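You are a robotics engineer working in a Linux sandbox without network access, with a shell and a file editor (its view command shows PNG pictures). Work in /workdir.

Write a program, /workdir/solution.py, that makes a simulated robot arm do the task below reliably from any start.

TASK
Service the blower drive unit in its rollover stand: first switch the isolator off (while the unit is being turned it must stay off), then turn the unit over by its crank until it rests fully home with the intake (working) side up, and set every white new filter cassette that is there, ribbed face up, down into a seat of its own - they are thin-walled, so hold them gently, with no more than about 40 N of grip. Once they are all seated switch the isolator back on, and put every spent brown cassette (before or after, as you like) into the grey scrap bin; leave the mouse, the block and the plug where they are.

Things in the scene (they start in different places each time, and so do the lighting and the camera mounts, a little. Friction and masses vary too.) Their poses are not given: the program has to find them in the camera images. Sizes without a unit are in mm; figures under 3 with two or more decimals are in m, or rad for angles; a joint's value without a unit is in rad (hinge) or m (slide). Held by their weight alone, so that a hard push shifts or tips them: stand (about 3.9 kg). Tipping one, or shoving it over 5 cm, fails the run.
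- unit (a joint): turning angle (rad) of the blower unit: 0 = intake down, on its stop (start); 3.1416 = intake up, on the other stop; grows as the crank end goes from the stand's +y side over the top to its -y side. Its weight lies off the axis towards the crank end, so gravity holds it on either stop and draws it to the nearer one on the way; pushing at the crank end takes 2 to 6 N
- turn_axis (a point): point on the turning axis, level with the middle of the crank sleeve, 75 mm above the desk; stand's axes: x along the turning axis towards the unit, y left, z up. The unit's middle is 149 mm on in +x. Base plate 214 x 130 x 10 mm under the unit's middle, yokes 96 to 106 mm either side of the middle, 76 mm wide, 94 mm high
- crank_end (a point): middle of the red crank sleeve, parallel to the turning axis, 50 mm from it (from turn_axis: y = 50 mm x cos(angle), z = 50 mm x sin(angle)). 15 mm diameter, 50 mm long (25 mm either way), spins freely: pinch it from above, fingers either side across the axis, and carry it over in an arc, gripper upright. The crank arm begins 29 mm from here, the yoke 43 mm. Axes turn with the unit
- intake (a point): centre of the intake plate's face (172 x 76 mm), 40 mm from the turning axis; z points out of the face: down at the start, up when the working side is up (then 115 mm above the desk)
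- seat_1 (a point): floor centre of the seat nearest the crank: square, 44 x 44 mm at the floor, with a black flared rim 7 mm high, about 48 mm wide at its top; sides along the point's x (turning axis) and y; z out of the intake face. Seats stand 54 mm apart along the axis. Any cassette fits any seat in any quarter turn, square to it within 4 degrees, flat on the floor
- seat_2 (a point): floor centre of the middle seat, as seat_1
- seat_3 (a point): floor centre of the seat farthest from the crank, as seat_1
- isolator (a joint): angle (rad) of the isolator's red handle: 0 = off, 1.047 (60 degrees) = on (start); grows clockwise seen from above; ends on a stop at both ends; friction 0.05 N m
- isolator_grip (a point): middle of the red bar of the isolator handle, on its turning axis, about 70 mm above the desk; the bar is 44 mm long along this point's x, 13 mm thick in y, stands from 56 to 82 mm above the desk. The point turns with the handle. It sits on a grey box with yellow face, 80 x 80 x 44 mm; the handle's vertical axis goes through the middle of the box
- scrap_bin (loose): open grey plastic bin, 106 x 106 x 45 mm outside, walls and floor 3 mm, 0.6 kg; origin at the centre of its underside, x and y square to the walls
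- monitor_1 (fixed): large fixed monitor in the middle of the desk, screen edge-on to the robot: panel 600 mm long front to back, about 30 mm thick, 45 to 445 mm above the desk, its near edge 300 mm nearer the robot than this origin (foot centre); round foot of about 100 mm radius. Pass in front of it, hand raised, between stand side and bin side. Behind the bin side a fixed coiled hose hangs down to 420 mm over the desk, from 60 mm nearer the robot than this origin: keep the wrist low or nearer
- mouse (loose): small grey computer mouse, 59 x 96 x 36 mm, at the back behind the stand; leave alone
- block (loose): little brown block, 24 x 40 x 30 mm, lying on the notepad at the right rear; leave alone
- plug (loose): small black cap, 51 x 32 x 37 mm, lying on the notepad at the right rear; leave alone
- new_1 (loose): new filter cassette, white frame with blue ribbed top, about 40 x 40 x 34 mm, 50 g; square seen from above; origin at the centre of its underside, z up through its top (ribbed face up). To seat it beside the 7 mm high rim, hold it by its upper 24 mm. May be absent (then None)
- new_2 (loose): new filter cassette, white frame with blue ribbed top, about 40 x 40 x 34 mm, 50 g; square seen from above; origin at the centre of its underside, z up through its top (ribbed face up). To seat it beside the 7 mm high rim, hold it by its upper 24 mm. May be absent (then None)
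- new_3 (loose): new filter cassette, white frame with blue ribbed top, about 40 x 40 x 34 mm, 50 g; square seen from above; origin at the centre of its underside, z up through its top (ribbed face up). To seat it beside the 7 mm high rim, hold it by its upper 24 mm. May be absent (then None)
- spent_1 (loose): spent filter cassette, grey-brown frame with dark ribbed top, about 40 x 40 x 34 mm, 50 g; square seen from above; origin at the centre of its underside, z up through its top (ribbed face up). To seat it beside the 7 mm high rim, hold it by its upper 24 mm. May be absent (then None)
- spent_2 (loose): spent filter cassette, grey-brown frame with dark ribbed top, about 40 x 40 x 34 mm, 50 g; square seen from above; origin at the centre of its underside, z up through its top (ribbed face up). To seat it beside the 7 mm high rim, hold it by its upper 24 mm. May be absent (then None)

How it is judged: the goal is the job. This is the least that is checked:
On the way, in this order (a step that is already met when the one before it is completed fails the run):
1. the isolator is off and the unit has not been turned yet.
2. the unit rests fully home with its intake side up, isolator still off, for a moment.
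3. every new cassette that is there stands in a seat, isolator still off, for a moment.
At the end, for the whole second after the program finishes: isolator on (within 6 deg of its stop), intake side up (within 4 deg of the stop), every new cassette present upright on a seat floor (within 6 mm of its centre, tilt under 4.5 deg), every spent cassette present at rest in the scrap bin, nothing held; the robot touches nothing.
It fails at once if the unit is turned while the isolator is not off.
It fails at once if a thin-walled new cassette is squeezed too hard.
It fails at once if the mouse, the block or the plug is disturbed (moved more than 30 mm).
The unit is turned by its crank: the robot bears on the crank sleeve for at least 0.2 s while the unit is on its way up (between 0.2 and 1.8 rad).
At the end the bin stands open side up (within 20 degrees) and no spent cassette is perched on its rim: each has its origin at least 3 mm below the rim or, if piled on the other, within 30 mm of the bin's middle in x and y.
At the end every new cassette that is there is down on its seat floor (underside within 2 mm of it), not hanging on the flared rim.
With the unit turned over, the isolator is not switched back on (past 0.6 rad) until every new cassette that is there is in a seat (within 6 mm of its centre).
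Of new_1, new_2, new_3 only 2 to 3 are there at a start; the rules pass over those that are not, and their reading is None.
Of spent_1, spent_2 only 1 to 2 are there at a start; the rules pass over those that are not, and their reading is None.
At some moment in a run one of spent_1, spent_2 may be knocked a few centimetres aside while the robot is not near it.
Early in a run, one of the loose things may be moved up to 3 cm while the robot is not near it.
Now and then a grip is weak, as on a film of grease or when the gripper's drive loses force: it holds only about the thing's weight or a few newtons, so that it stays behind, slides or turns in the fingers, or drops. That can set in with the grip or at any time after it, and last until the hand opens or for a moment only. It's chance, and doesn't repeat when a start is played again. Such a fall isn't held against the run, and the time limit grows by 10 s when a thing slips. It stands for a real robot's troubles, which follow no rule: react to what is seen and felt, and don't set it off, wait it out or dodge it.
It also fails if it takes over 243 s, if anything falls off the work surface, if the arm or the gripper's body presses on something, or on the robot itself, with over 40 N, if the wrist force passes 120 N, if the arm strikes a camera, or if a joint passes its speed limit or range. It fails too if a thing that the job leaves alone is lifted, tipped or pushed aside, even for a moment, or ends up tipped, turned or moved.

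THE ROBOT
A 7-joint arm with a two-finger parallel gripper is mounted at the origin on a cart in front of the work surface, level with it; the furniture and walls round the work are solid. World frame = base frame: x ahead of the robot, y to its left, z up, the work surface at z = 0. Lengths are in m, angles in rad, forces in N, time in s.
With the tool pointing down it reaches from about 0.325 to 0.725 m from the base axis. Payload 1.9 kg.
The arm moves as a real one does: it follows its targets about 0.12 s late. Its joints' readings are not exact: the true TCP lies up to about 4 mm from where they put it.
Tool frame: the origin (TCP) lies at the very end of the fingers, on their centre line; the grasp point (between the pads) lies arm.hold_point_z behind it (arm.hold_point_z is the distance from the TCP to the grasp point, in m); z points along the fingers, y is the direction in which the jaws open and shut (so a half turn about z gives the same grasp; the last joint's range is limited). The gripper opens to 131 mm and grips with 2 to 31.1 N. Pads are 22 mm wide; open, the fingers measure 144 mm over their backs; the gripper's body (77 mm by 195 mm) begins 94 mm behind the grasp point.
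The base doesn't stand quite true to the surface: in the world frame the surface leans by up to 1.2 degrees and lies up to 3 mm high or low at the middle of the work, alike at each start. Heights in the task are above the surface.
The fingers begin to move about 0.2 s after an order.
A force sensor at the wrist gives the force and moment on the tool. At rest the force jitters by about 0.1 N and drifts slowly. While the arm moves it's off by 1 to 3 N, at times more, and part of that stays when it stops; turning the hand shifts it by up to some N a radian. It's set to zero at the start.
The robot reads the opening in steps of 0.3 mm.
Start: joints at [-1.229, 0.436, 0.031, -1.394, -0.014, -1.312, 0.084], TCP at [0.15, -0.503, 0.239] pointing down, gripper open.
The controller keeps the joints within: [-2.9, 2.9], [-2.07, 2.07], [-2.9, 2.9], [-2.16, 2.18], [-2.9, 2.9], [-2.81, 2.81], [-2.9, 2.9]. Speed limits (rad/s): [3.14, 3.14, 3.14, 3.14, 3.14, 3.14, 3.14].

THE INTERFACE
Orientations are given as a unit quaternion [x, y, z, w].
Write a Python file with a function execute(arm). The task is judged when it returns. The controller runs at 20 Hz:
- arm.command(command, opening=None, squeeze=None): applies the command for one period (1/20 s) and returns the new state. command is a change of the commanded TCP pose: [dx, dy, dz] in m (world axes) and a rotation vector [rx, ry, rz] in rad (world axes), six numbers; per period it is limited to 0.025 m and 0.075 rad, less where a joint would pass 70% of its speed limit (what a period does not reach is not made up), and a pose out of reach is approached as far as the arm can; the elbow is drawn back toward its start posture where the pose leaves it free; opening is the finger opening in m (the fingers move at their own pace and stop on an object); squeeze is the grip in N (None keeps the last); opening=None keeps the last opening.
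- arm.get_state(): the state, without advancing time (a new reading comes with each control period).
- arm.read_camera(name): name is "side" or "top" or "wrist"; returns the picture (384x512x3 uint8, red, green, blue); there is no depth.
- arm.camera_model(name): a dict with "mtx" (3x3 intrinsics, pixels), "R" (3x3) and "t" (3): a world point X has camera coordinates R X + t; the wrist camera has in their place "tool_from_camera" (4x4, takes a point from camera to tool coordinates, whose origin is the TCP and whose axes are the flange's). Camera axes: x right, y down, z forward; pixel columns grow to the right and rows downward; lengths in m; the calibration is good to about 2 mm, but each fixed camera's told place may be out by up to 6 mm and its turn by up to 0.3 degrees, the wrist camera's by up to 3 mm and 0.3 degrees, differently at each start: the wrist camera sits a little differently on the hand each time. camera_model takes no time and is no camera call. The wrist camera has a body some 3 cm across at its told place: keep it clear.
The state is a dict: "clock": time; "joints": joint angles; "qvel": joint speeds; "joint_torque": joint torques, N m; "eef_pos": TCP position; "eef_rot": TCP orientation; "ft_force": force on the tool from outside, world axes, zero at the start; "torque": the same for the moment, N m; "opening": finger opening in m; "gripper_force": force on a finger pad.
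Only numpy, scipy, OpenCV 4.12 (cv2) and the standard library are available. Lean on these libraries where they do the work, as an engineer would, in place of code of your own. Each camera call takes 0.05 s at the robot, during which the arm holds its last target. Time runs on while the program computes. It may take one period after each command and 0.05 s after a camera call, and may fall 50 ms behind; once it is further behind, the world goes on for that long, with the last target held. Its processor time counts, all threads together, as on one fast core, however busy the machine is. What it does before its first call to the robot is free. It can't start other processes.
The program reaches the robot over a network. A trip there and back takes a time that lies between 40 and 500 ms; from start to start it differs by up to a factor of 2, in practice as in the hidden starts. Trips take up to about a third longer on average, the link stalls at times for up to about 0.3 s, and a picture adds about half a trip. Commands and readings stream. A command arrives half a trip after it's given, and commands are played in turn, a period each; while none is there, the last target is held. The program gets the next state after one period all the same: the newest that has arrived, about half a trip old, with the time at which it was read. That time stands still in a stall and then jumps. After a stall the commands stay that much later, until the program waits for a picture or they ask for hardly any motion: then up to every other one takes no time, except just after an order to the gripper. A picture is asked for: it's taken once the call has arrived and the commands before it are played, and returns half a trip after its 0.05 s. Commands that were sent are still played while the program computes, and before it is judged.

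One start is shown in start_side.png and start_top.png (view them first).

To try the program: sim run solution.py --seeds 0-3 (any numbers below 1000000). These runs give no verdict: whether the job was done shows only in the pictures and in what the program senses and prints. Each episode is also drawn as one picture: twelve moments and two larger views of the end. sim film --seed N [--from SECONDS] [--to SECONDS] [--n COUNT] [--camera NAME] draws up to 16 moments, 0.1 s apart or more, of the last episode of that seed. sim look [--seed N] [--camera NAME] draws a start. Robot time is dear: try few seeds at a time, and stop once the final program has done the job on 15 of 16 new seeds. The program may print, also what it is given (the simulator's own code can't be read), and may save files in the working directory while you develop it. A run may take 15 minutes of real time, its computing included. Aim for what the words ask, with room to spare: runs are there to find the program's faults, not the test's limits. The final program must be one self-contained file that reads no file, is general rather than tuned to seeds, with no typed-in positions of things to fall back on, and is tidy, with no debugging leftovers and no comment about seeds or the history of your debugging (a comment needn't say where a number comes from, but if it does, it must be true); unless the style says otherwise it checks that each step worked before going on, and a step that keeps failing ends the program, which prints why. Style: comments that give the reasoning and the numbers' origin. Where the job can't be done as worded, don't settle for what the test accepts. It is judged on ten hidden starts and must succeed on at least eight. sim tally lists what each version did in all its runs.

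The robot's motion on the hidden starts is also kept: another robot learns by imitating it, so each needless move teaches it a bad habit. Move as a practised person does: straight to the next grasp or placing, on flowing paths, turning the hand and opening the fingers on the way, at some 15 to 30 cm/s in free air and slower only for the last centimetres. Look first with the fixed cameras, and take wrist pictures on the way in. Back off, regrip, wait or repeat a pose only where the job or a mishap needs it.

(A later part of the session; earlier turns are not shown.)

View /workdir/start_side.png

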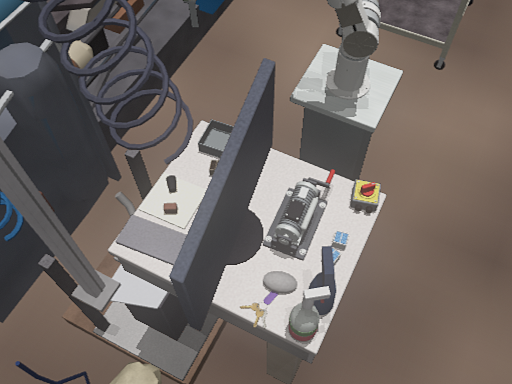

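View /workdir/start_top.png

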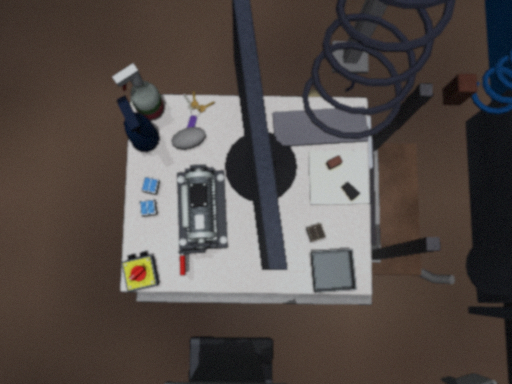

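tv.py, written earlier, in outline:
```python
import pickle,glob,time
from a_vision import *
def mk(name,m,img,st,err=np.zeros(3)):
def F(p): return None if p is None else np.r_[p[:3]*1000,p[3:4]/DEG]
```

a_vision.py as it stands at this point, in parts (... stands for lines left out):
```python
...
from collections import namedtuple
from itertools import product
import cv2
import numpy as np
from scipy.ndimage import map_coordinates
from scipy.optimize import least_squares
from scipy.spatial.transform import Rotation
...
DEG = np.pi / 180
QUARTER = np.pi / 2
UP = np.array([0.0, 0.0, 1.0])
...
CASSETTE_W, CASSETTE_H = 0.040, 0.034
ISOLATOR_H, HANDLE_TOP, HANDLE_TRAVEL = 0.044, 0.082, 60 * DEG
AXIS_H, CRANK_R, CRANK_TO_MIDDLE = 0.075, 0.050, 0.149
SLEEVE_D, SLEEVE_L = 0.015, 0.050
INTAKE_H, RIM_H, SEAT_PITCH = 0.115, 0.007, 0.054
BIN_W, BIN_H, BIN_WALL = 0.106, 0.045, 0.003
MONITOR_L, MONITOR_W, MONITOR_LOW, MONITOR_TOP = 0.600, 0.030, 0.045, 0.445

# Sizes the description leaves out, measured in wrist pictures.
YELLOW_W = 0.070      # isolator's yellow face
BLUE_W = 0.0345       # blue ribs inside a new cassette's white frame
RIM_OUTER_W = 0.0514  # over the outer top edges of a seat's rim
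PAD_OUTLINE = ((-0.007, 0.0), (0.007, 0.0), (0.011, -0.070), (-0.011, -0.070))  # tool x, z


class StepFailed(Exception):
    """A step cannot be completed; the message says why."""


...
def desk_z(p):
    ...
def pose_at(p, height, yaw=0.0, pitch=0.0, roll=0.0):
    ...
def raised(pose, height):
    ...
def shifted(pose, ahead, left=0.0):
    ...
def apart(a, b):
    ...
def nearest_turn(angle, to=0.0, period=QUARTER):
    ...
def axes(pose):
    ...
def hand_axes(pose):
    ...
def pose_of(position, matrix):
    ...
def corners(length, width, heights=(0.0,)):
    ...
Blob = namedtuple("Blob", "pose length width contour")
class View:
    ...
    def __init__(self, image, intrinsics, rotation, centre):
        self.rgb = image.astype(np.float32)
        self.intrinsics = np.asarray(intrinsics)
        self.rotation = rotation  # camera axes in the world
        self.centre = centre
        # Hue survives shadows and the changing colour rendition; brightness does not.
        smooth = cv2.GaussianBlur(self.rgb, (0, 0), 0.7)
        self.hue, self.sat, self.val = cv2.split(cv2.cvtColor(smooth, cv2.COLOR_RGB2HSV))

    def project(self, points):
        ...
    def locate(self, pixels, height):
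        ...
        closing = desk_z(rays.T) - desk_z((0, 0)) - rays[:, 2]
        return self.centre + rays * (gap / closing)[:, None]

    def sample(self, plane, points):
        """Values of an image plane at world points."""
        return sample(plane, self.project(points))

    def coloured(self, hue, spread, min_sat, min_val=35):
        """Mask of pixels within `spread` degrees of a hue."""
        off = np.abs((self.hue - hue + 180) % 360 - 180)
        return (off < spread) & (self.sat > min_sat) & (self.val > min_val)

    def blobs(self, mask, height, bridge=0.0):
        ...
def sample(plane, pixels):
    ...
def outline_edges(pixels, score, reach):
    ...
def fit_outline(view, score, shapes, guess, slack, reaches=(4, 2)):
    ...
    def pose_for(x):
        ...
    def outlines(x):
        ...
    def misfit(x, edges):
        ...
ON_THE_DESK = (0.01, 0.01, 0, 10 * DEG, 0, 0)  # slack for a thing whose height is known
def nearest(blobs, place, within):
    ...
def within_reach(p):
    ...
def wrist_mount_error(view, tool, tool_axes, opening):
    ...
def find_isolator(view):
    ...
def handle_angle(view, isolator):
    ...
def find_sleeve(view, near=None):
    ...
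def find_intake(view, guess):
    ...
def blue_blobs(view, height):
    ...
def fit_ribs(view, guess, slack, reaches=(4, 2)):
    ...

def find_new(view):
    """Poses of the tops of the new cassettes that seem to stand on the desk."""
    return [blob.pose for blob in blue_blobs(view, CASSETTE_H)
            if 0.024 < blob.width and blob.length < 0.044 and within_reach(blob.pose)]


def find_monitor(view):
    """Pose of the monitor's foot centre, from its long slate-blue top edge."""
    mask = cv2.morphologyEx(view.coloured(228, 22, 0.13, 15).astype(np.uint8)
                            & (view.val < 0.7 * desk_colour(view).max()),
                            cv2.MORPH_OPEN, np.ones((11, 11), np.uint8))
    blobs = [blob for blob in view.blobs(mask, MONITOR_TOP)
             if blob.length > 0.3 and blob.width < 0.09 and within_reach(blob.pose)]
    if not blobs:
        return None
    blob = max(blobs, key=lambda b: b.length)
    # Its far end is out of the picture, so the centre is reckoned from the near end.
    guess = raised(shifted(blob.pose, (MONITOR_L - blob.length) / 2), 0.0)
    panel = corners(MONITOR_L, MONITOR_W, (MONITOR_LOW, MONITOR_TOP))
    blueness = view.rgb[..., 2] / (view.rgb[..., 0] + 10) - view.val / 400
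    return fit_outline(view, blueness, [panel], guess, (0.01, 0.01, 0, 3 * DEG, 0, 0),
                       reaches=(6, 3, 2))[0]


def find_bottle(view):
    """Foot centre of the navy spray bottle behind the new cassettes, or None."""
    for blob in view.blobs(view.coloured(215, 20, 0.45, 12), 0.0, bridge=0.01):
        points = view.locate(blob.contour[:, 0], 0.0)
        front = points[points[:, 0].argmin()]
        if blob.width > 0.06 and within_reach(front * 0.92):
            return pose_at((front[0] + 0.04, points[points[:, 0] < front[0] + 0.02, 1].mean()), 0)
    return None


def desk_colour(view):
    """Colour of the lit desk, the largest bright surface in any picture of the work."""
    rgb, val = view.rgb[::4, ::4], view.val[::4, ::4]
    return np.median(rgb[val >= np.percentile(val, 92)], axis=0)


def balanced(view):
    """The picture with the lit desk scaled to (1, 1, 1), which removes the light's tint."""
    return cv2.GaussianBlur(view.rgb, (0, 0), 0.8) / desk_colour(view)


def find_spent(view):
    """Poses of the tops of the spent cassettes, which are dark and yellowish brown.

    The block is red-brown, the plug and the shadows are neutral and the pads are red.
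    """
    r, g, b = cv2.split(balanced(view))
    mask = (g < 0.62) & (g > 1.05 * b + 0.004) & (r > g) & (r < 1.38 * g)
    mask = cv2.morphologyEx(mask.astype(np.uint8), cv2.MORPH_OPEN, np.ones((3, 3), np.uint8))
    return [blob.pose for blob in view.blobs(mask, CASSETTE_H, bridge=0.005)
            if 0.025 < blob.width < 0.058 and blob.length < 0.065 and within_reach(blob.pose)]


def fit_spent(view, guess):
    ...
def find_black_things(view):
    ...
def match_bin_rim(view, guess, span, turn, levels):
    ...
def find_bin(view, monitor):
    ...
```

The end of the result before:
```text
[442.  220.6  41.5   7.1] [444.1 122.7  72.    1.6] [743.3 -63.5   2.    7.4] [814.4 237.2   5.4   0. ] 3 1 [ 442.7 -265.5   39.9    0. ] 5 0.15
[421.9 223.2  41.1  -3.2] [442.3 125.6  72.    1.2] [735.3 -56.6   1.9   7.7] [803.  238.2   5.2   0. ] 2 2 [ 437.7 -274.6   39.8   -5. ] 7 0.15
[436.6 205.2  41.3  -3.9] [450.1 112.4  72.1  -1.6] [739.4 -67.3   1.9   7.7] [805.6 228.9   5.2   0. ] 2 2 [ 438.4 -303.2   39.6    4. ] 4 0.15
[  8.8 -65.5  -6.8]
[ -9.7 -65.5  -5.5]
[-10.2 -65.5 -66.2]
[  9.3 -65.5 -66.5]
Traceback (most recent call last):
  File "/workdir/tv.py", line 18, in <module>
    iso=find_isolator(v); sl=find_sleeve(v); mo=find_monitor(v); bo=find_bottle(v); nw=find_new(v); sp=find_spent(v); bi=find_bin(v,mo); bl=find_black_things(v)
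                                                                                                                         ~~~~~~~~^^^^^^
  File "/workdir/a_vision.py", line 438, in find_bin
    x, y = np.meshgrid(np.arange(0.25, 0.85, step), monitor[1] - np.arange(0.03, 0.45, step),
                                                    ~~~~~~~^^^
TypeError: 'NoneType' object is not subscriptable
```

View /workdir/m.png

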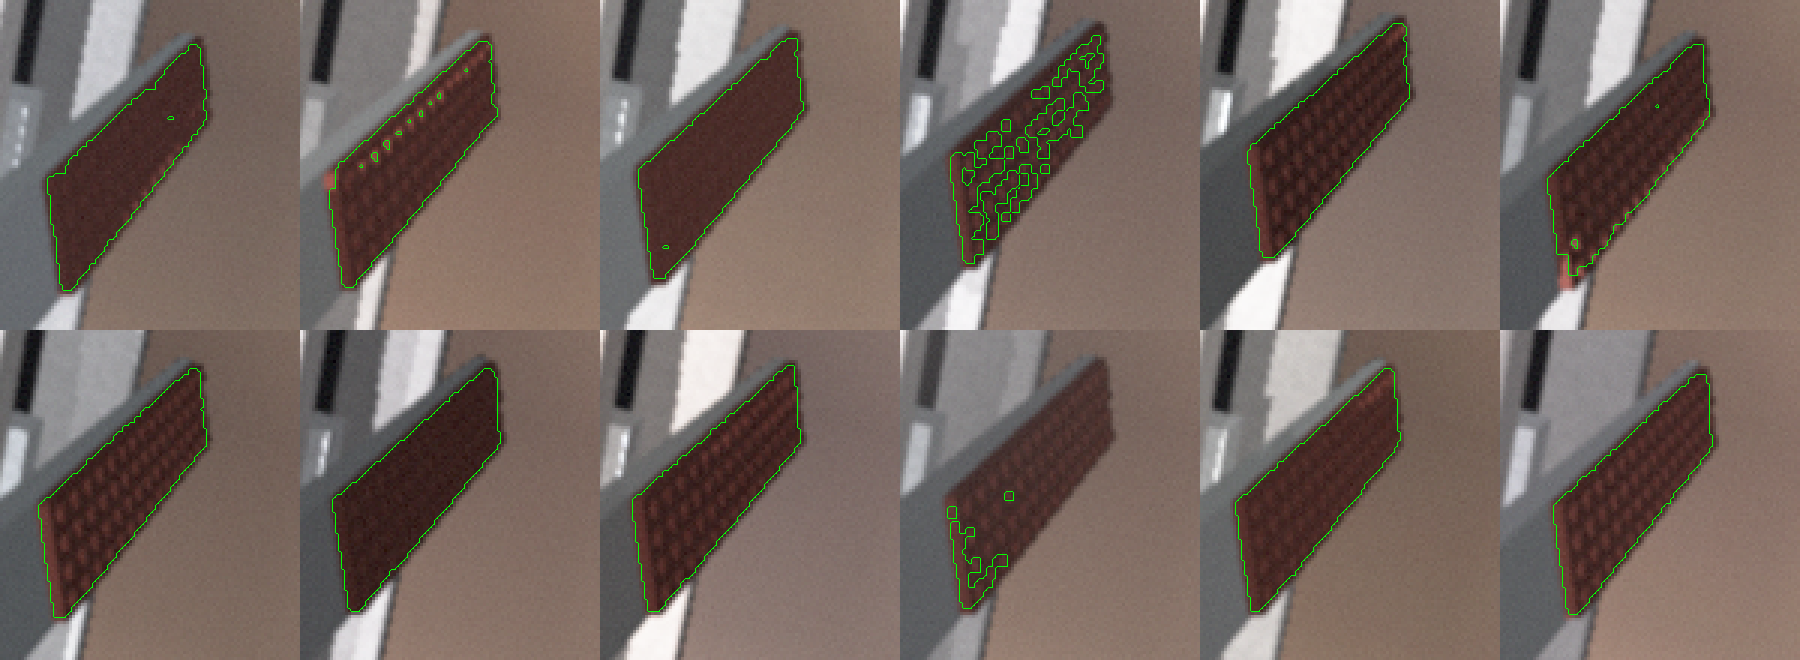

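```bash
cd /workdir; cat > t2.py <<'E'
from tv import *
ims=[]
for p in sorted(glob.glob('d/p*.pkl')):
    D=pickle.load(open(p,'rb')); v=mk('top',D['top'][0],D['top'][1][0],None)
    pts=np.array([[0.55,-0.087,0.445],[0.55,-0.062,0.2],[.72,0.0,0],[0.84,-0.25,0],[.785,.235,0.02]])
    B=balanced(v)
    print(desk_colour(v),*[np.array([v.sample(v.hue,q[None])[0],100*v.sample(v.sat,q[None])[0],v.sample(v.val,q[None])[0]]).round() for q in pts],[ (100*np.array([v.sample(cv2.blur(B[...,c],(7,7)),q[None,:3])[0] for c in range(3)])).round() for q in find_spent(v)])
    m=v.coloured(228, 22, 0.13, 15); ims.append(np.dstack([m*255,cv2.morphologyEx(m.astype(np.uint8),cv2.MORPH_OPEN,np.ones((11,11)))*255,v.val]).astype(np.uint8))
cv2.imwrite('m.png',np.vstack([np.hstack(ims[i:i+4]) for i in range(0,12,4)]))
E
python3 t2.py
```

View /workdir/m.png

```text
[183. 180. 176.] [223.  25.  73.] [ 33.   4. 178.] [232.  16.  27.] [237.   6.  94.] [212.  80.  32.] [array([25., 22., 19.], dtype=float32)]
[183. 176. 166.] [221.  19.  72.] [36.  8. 98.] [214.  14.  23.] [237.  15.  55.] [214.  73.  30.] [array([25., 22., 18.], dtype=float32), array([25., 21., 18.], dtype=float32)]
[182. 179. 178.] [221.  26.  76.] [ 15.   3. 178.] [240.  16.  29.] [239.  19.  52.] [220.  78.  31.] [array([33., 30., 27.], dtype=float32), array([34., 30., 27.], dtype=float32)]
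[194. 199. 200.] [223.  30.  71.] [195.   3. 191.] [235.  20.  23.] [229.  22.  63.] [216.  80.  29.] [array([26., 21., 17.], dtype=float32)]
[187. 193. 196.] [225.  30.  72.] [190.   3. 190.] [230.  26.  24.] [259.  10.  67.] [214.  83.  27.] [array([34., 28., 23.], dtype=float32)]
[194. 190. 184.] [221.  24.  73.] [ 36.   5. 188.] [247.  18.  29.] [241.   6.  81.] [214.  85.  23.] [array([23., 20., 16.], dtype=float32)]
[169. 170. 171.] [224.  19.  65.] [218.   1. 170.] [242.   8.  35.] [235.  15.  54.] [222.  38.  32.] [array([42., 38., 35.], dtype=float32), array([39., 35., 32.], dtype=float32)]
[171. 169. 166.] [226.  28.  58.] [ 39.   3. 166.] [234.  22.  20.] [238.  10.  66.] [215.  83.  16.] [array([27., 24., 20.], dtype=float32), array([25., 22., 19.], dtype=float32)]
[194. 202. 197.] [222.  34.  75.] [117.   4. 200.] [228.  24.  28.] [329.   5. 116.] [216.  80.  29.] [array([31., 24., 20.], dtype=float32)]
[197. 198. 194.] [224.  27.  72.] [ 44.   3. 193.] [225.  19.  24.] [246.   6. 111.] [213.  69.  24.] [array([33., 28., 25.], dtype=float32)]
[190. 184. 179.] [225.  19.  81.] [ 24.   5. 177.] [257.   5.  38.] [233.  20.  55.] [223.  43.  51.] [array([38., 35., 32.], dtype=float32)]
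[182. 178. 175.] [223.  26.  75.] [ 26.   3. 176.] [238.  14.  24.] [237.  13.  60.] [219.  74.  30.] [array([19., 16., 13.], dtype=float32), array([21., 18., 14.], dtype=float32)]
```

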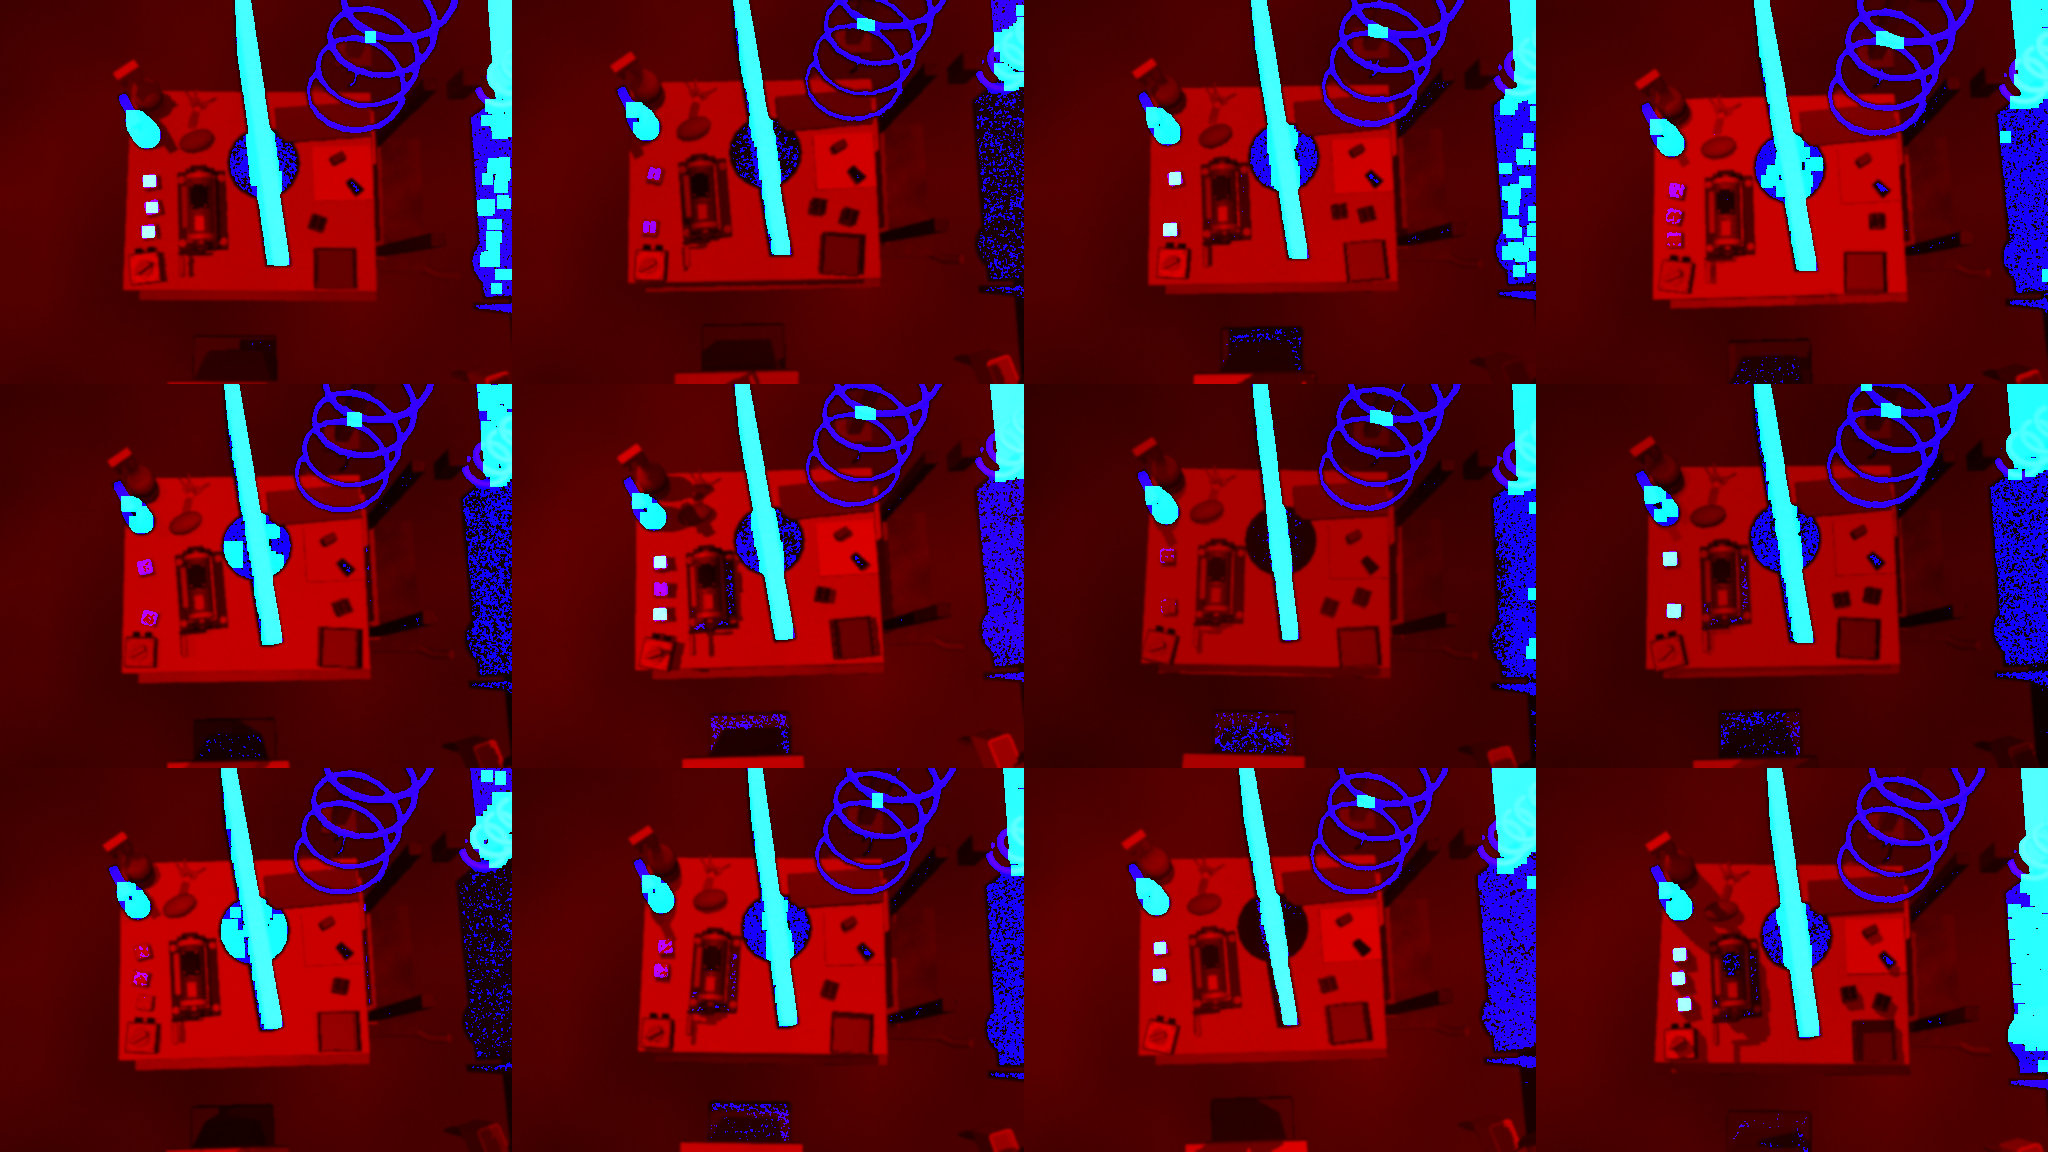

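```bash
cd /workdir; mkdir -p looks; for s in $(seq 100 147); do f=$(sim look --seed $s --camera top | awk '{print $2}'); mv $f looks/top_$s.png; done
python3 - <<'E'
s=open('a_vision.py').read()
a=s.index('def find_monitor'); b=s.index('def find_spent')
s=s[:a]+'''def find_monitor(view):
    """Pose of the monitor's foot centre, from its long slate-blue top edge, or None."""
    r, _, b = cv2.split(view.balanced)
    mask = cv2.morphologyEx((b - r > 0.05).astype(np.uint8), cv2.MORPH_OPEN, np.ones((9, 9)))
    for blob in view.blobs(mask, MONITOR_TOP):
        near_end = shifted(blob.pose, -blob.length / 2)
        if blob.length > 0.3 and blob.width < 0.09 and within_reach(near_end):
            # Its far end is out of the picture, so the centre is reckoned from the near end.
            guess = raised(shifted(near_end, MONITOR_L / 2), 0.0)
            top = corners(MONITOR_L, MONITOR_W, (MONITOR_TOP,))
            return fit_outline(view, b - r, [top], guess, ON_THE_DESK, reaches=(5, 3, 2))[0]
    return None


def find_bottle(view):
    """Nearest point of the foot of the navy spray bottle behind the new cassettes, or None."""
    r, _, b = cv2.split(view.balanced)
    for blob in view.blobs((b > 1.4 * r) & (b < 0.5) & (view.hue < 225), 0.0, bridge=0.01):
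        points = view.locate(blob.contour[:, 0], 0.0)
        front = points[points[:, 0] < points[:, 0].min() + 0.01].mean(axis=0)
        if blob.width > 0.065 and blob.length < 0.25 and within_reach(front * 0.9):
            return pose_at((points[:, 0].min(), front[1]), 0.0)
    return None


'''+s[b:]
s=s.replace("balanced(view)","view.balanced")
s=s.replace('''        # Hue survives shadows and the changing colour rendition; brightness does not.
        smooth = cv2.GaussianBlur(self.rgb, (0, 0), 0.7)
        self.hue, self.sat, self.val = cv2.split(cv2.cvtColor(smooth, cv2.COLOR_RGB2HSV))
''','''        # The lit desk is the largest pale surface in view. Scaling it to (1, 1, 1) takes out
        # the light's tint and strength; hue then survives shadows too.
        thinned = self.rgb[::4, ::4]
        paleness = thinned.min(axis=2)
        desk = np.median(thinned[paleness >= np.percentile(paleness, 88)], axis=0)
        self.balanced = cv2.GaussianBlur(self.rgb, (0, 0), 0.7) / desk
        self.hue, self.sat, self.val = cv2.split(cv2.cvtColor(self.balanced, cv2.COLOR_RGB2HSV))
''')
s=s.replace("min_val=35","min_val=0.18").replace("0.28, 50)","0.26, 0.25)")
s=s.replace("((-0.007, 0.0), (0.007, 0.0), (0.011, -0.070), (-0.011, -0.070))  # tool x, z","tuple(product((-0.0095, 0.0095), (-0.0055, -0.0655)))  # red of a pad: tool x, z")
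open('a_vision.py','w').write(s)
E
python3 tv.py
cat > t3.py <<'E'
from tv import *
D=pickle.load(open(sorted(glob.glob('d/p*.pkl'))[0],'rb'))
ims=[]
for p in sorted(glob.glob('looks/top*.png')):
    v=mk('top',D['top'][0],cv2.imread(p)[...,::-1],None)
    iso=find_isolator(v); sl=find_sleeve(v); mo=find_monitor(v); bo=find_bottle(v); nw=find_new(v); sp=find_spent(v); bi=find_bin(v,mo) if mo is not None else None; bl=find_black_things(v)
    if any(q is None for q in (iso,sl,mo,bo,bi)): print(p,[q is None for q in (iso,sl,mo,bo,bi)])
    im=v.rgb[100:320,100:400,::-1].astype(np.uint8).copy()
    k=dict(s=1,off=(100,100))
    draw(im,v,iso,corners(.07,.07),**k);draw(im,v,sl,corners(.05,.015),**k);draw(im,v,mo,corners(.6,.03,(.445,)),**k);draw(im,v,bo,corners(.01,.08),**k);draw(im,v,bi,corners(.106,.106),**k)
    for q in nw+sp: draw(im,v,q,corners(.05,.05),**k)
    cv2.putText(im,p[10:13],(0,12),0,.5,(255,255,255))
    ims.append(im)
cv2.imwrite('m2.png',np.vstack([np.hstack(ims[i:i+6]) for i in range(0,48,6)]))
for p in sorted(glob.glob('d/p*.pkl')):
    D=pickle.load(open(p,'rb')); st=D['s']; v=mk('wrist',D['wrist'][0],D['wrist'][1][0],st)
    print(1000*wrist_mount_error(v,st['eef_pos'],Rotation.from_quat(st['eef_rot']).as_matrix(),st['opening']))
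E
python3 t3.py
```

View /workdir/m.png

View /workdir/m2.png

```text
[442.  220.6  41.5   7.3] [444.  122.7  72.    1.5] [727.1 -64.    2.    7.6] [771.6 239.5   4.5   0. ] 3 1 [ 442.7 -265.5   39.9    0. ] 5 0.18
[421.9 223.3  41.1  -3.2] [442.4 125.6  72.    1. ] [720.5 -57.5   1.9   7.8] [760.2 241.3   4.3   0. ] 2 2 [ 437.7 -274.7   39.8   -5. ] 7 0.17
[436.7 205.3  41.3  -3.7] [450.1 112.4  72.1  -1.6] [724.5 -67.1   1.9   7.7] [765.5 226.2   4.3   0. ] 2 2 [ 438.4 -294.8   39.7    4. ] 5 0.17
[434.7 217.1  41.4  -9. ] [441.9 127.3  72.   -2.1] [719.3 -62.5   1.8   7.5] [761.7 235.    4.3   0. ] 3 1 [ 429.8 -264.7   39.6   -2. ] 5 0.17
[434.3 226.5  41.4  -2.1] [445.5 106.5  72.    0. ] [722.4 -64.    1.9   7.6] [768.2 231.7   4.4   0. ] 2 1 [ 436.3 -292.5   39.6   -3. ] 5 0.15
[425.4 221.   41.2 -12.8] [443.6 120.1  72.1  -0.2] [726.  -63.    2.    7.8] [773.  242.3   4.6   0. ] 3 1 [ 452.7 -290.4   40.     3. ] 4 0.16
[423.6 225.4  41.2 -11.6] [449.6 124.   72.2  -3.3] [722.6 -65.6   1.9   7.8] [770.1 236.5   4.5   0. ] 2 2 [ 435.4 -292.7   39.6    3. ] 2 0.16
[422.3 218.6  41.1  13.2] [449.4 119.   72.1  -1.5] [723.7 -62.6   1.9   8. ] [769.1 232.    4.5   0. ] 2 2 [ 453.2 -263.4   40.1   -4. ] 6 0.16
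[436.5 214.2  41.4  -4.4] [443.6 121.2  72.   -3. ] [722.4 -66.1   1.8   7.8] [767.  235.2   4.4   0. ] 3 1 [ 438.7 -302.9   39.6    0. ] 4 0.17
[436.4 229.2  41.5  -2.3] None [728.8 -61.6   2.    7.6] [774.4 238.2   4.6   0. ] 2 1 [ 438.4 -276.9   39.8   -1. ] 4 0.17
[428.5 220.2  41.2 -13.7] [451.3 117.3  72.2   1.3] [723.  -63.3   1.9   7.7] [768.7 236.7   4.5   0. ] 2 1 [ 451.1 -280.    40.     4. ] 4 0.16
[420.3 209.8  41.    3.1] [443.6 116.2  72.    3. ] [716.  -63.9   1.8   7.9] [756.5 234.    4.2   0. ] 3 2 [ 402.2 -284.    39.     2. ] 7 0.16
looks/top_100.png [False, True, False, True, False]
looks/top_110.png [False, False, False, False, True]
looks/top_121.png [False, True, False, False, False]
looks/top_123.png [False, False, False, False, True]
looks/top_125.png [False, False, False, True, False]
looks/top_130.png [False, True, False, False, False]
looks/top_135.png [False, True, False, False, True]
looks/top_138.png [False, False, False, True, False]
looks/top_143.png [False, True, False, False, False]
looks/top_144.png [False, False, False, True, False]
[-0.7 -0.3  2.8]
[-1.2  2.4  2.6]
[-2.4  0.5  3.2]
[-2.9  0.4  0.2]
[-4.3 -0.2  1.2]
[-0.1  0.1  1.9]
[-2.1 -0.4  4.4]
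[-2.   1.3  2.6]
[-1.5  1.5  2.8]
[-2.4 -0.7  3. ]
[-0.6  2.3  0.6]
[ 0.1 -0.3  1.2]
```

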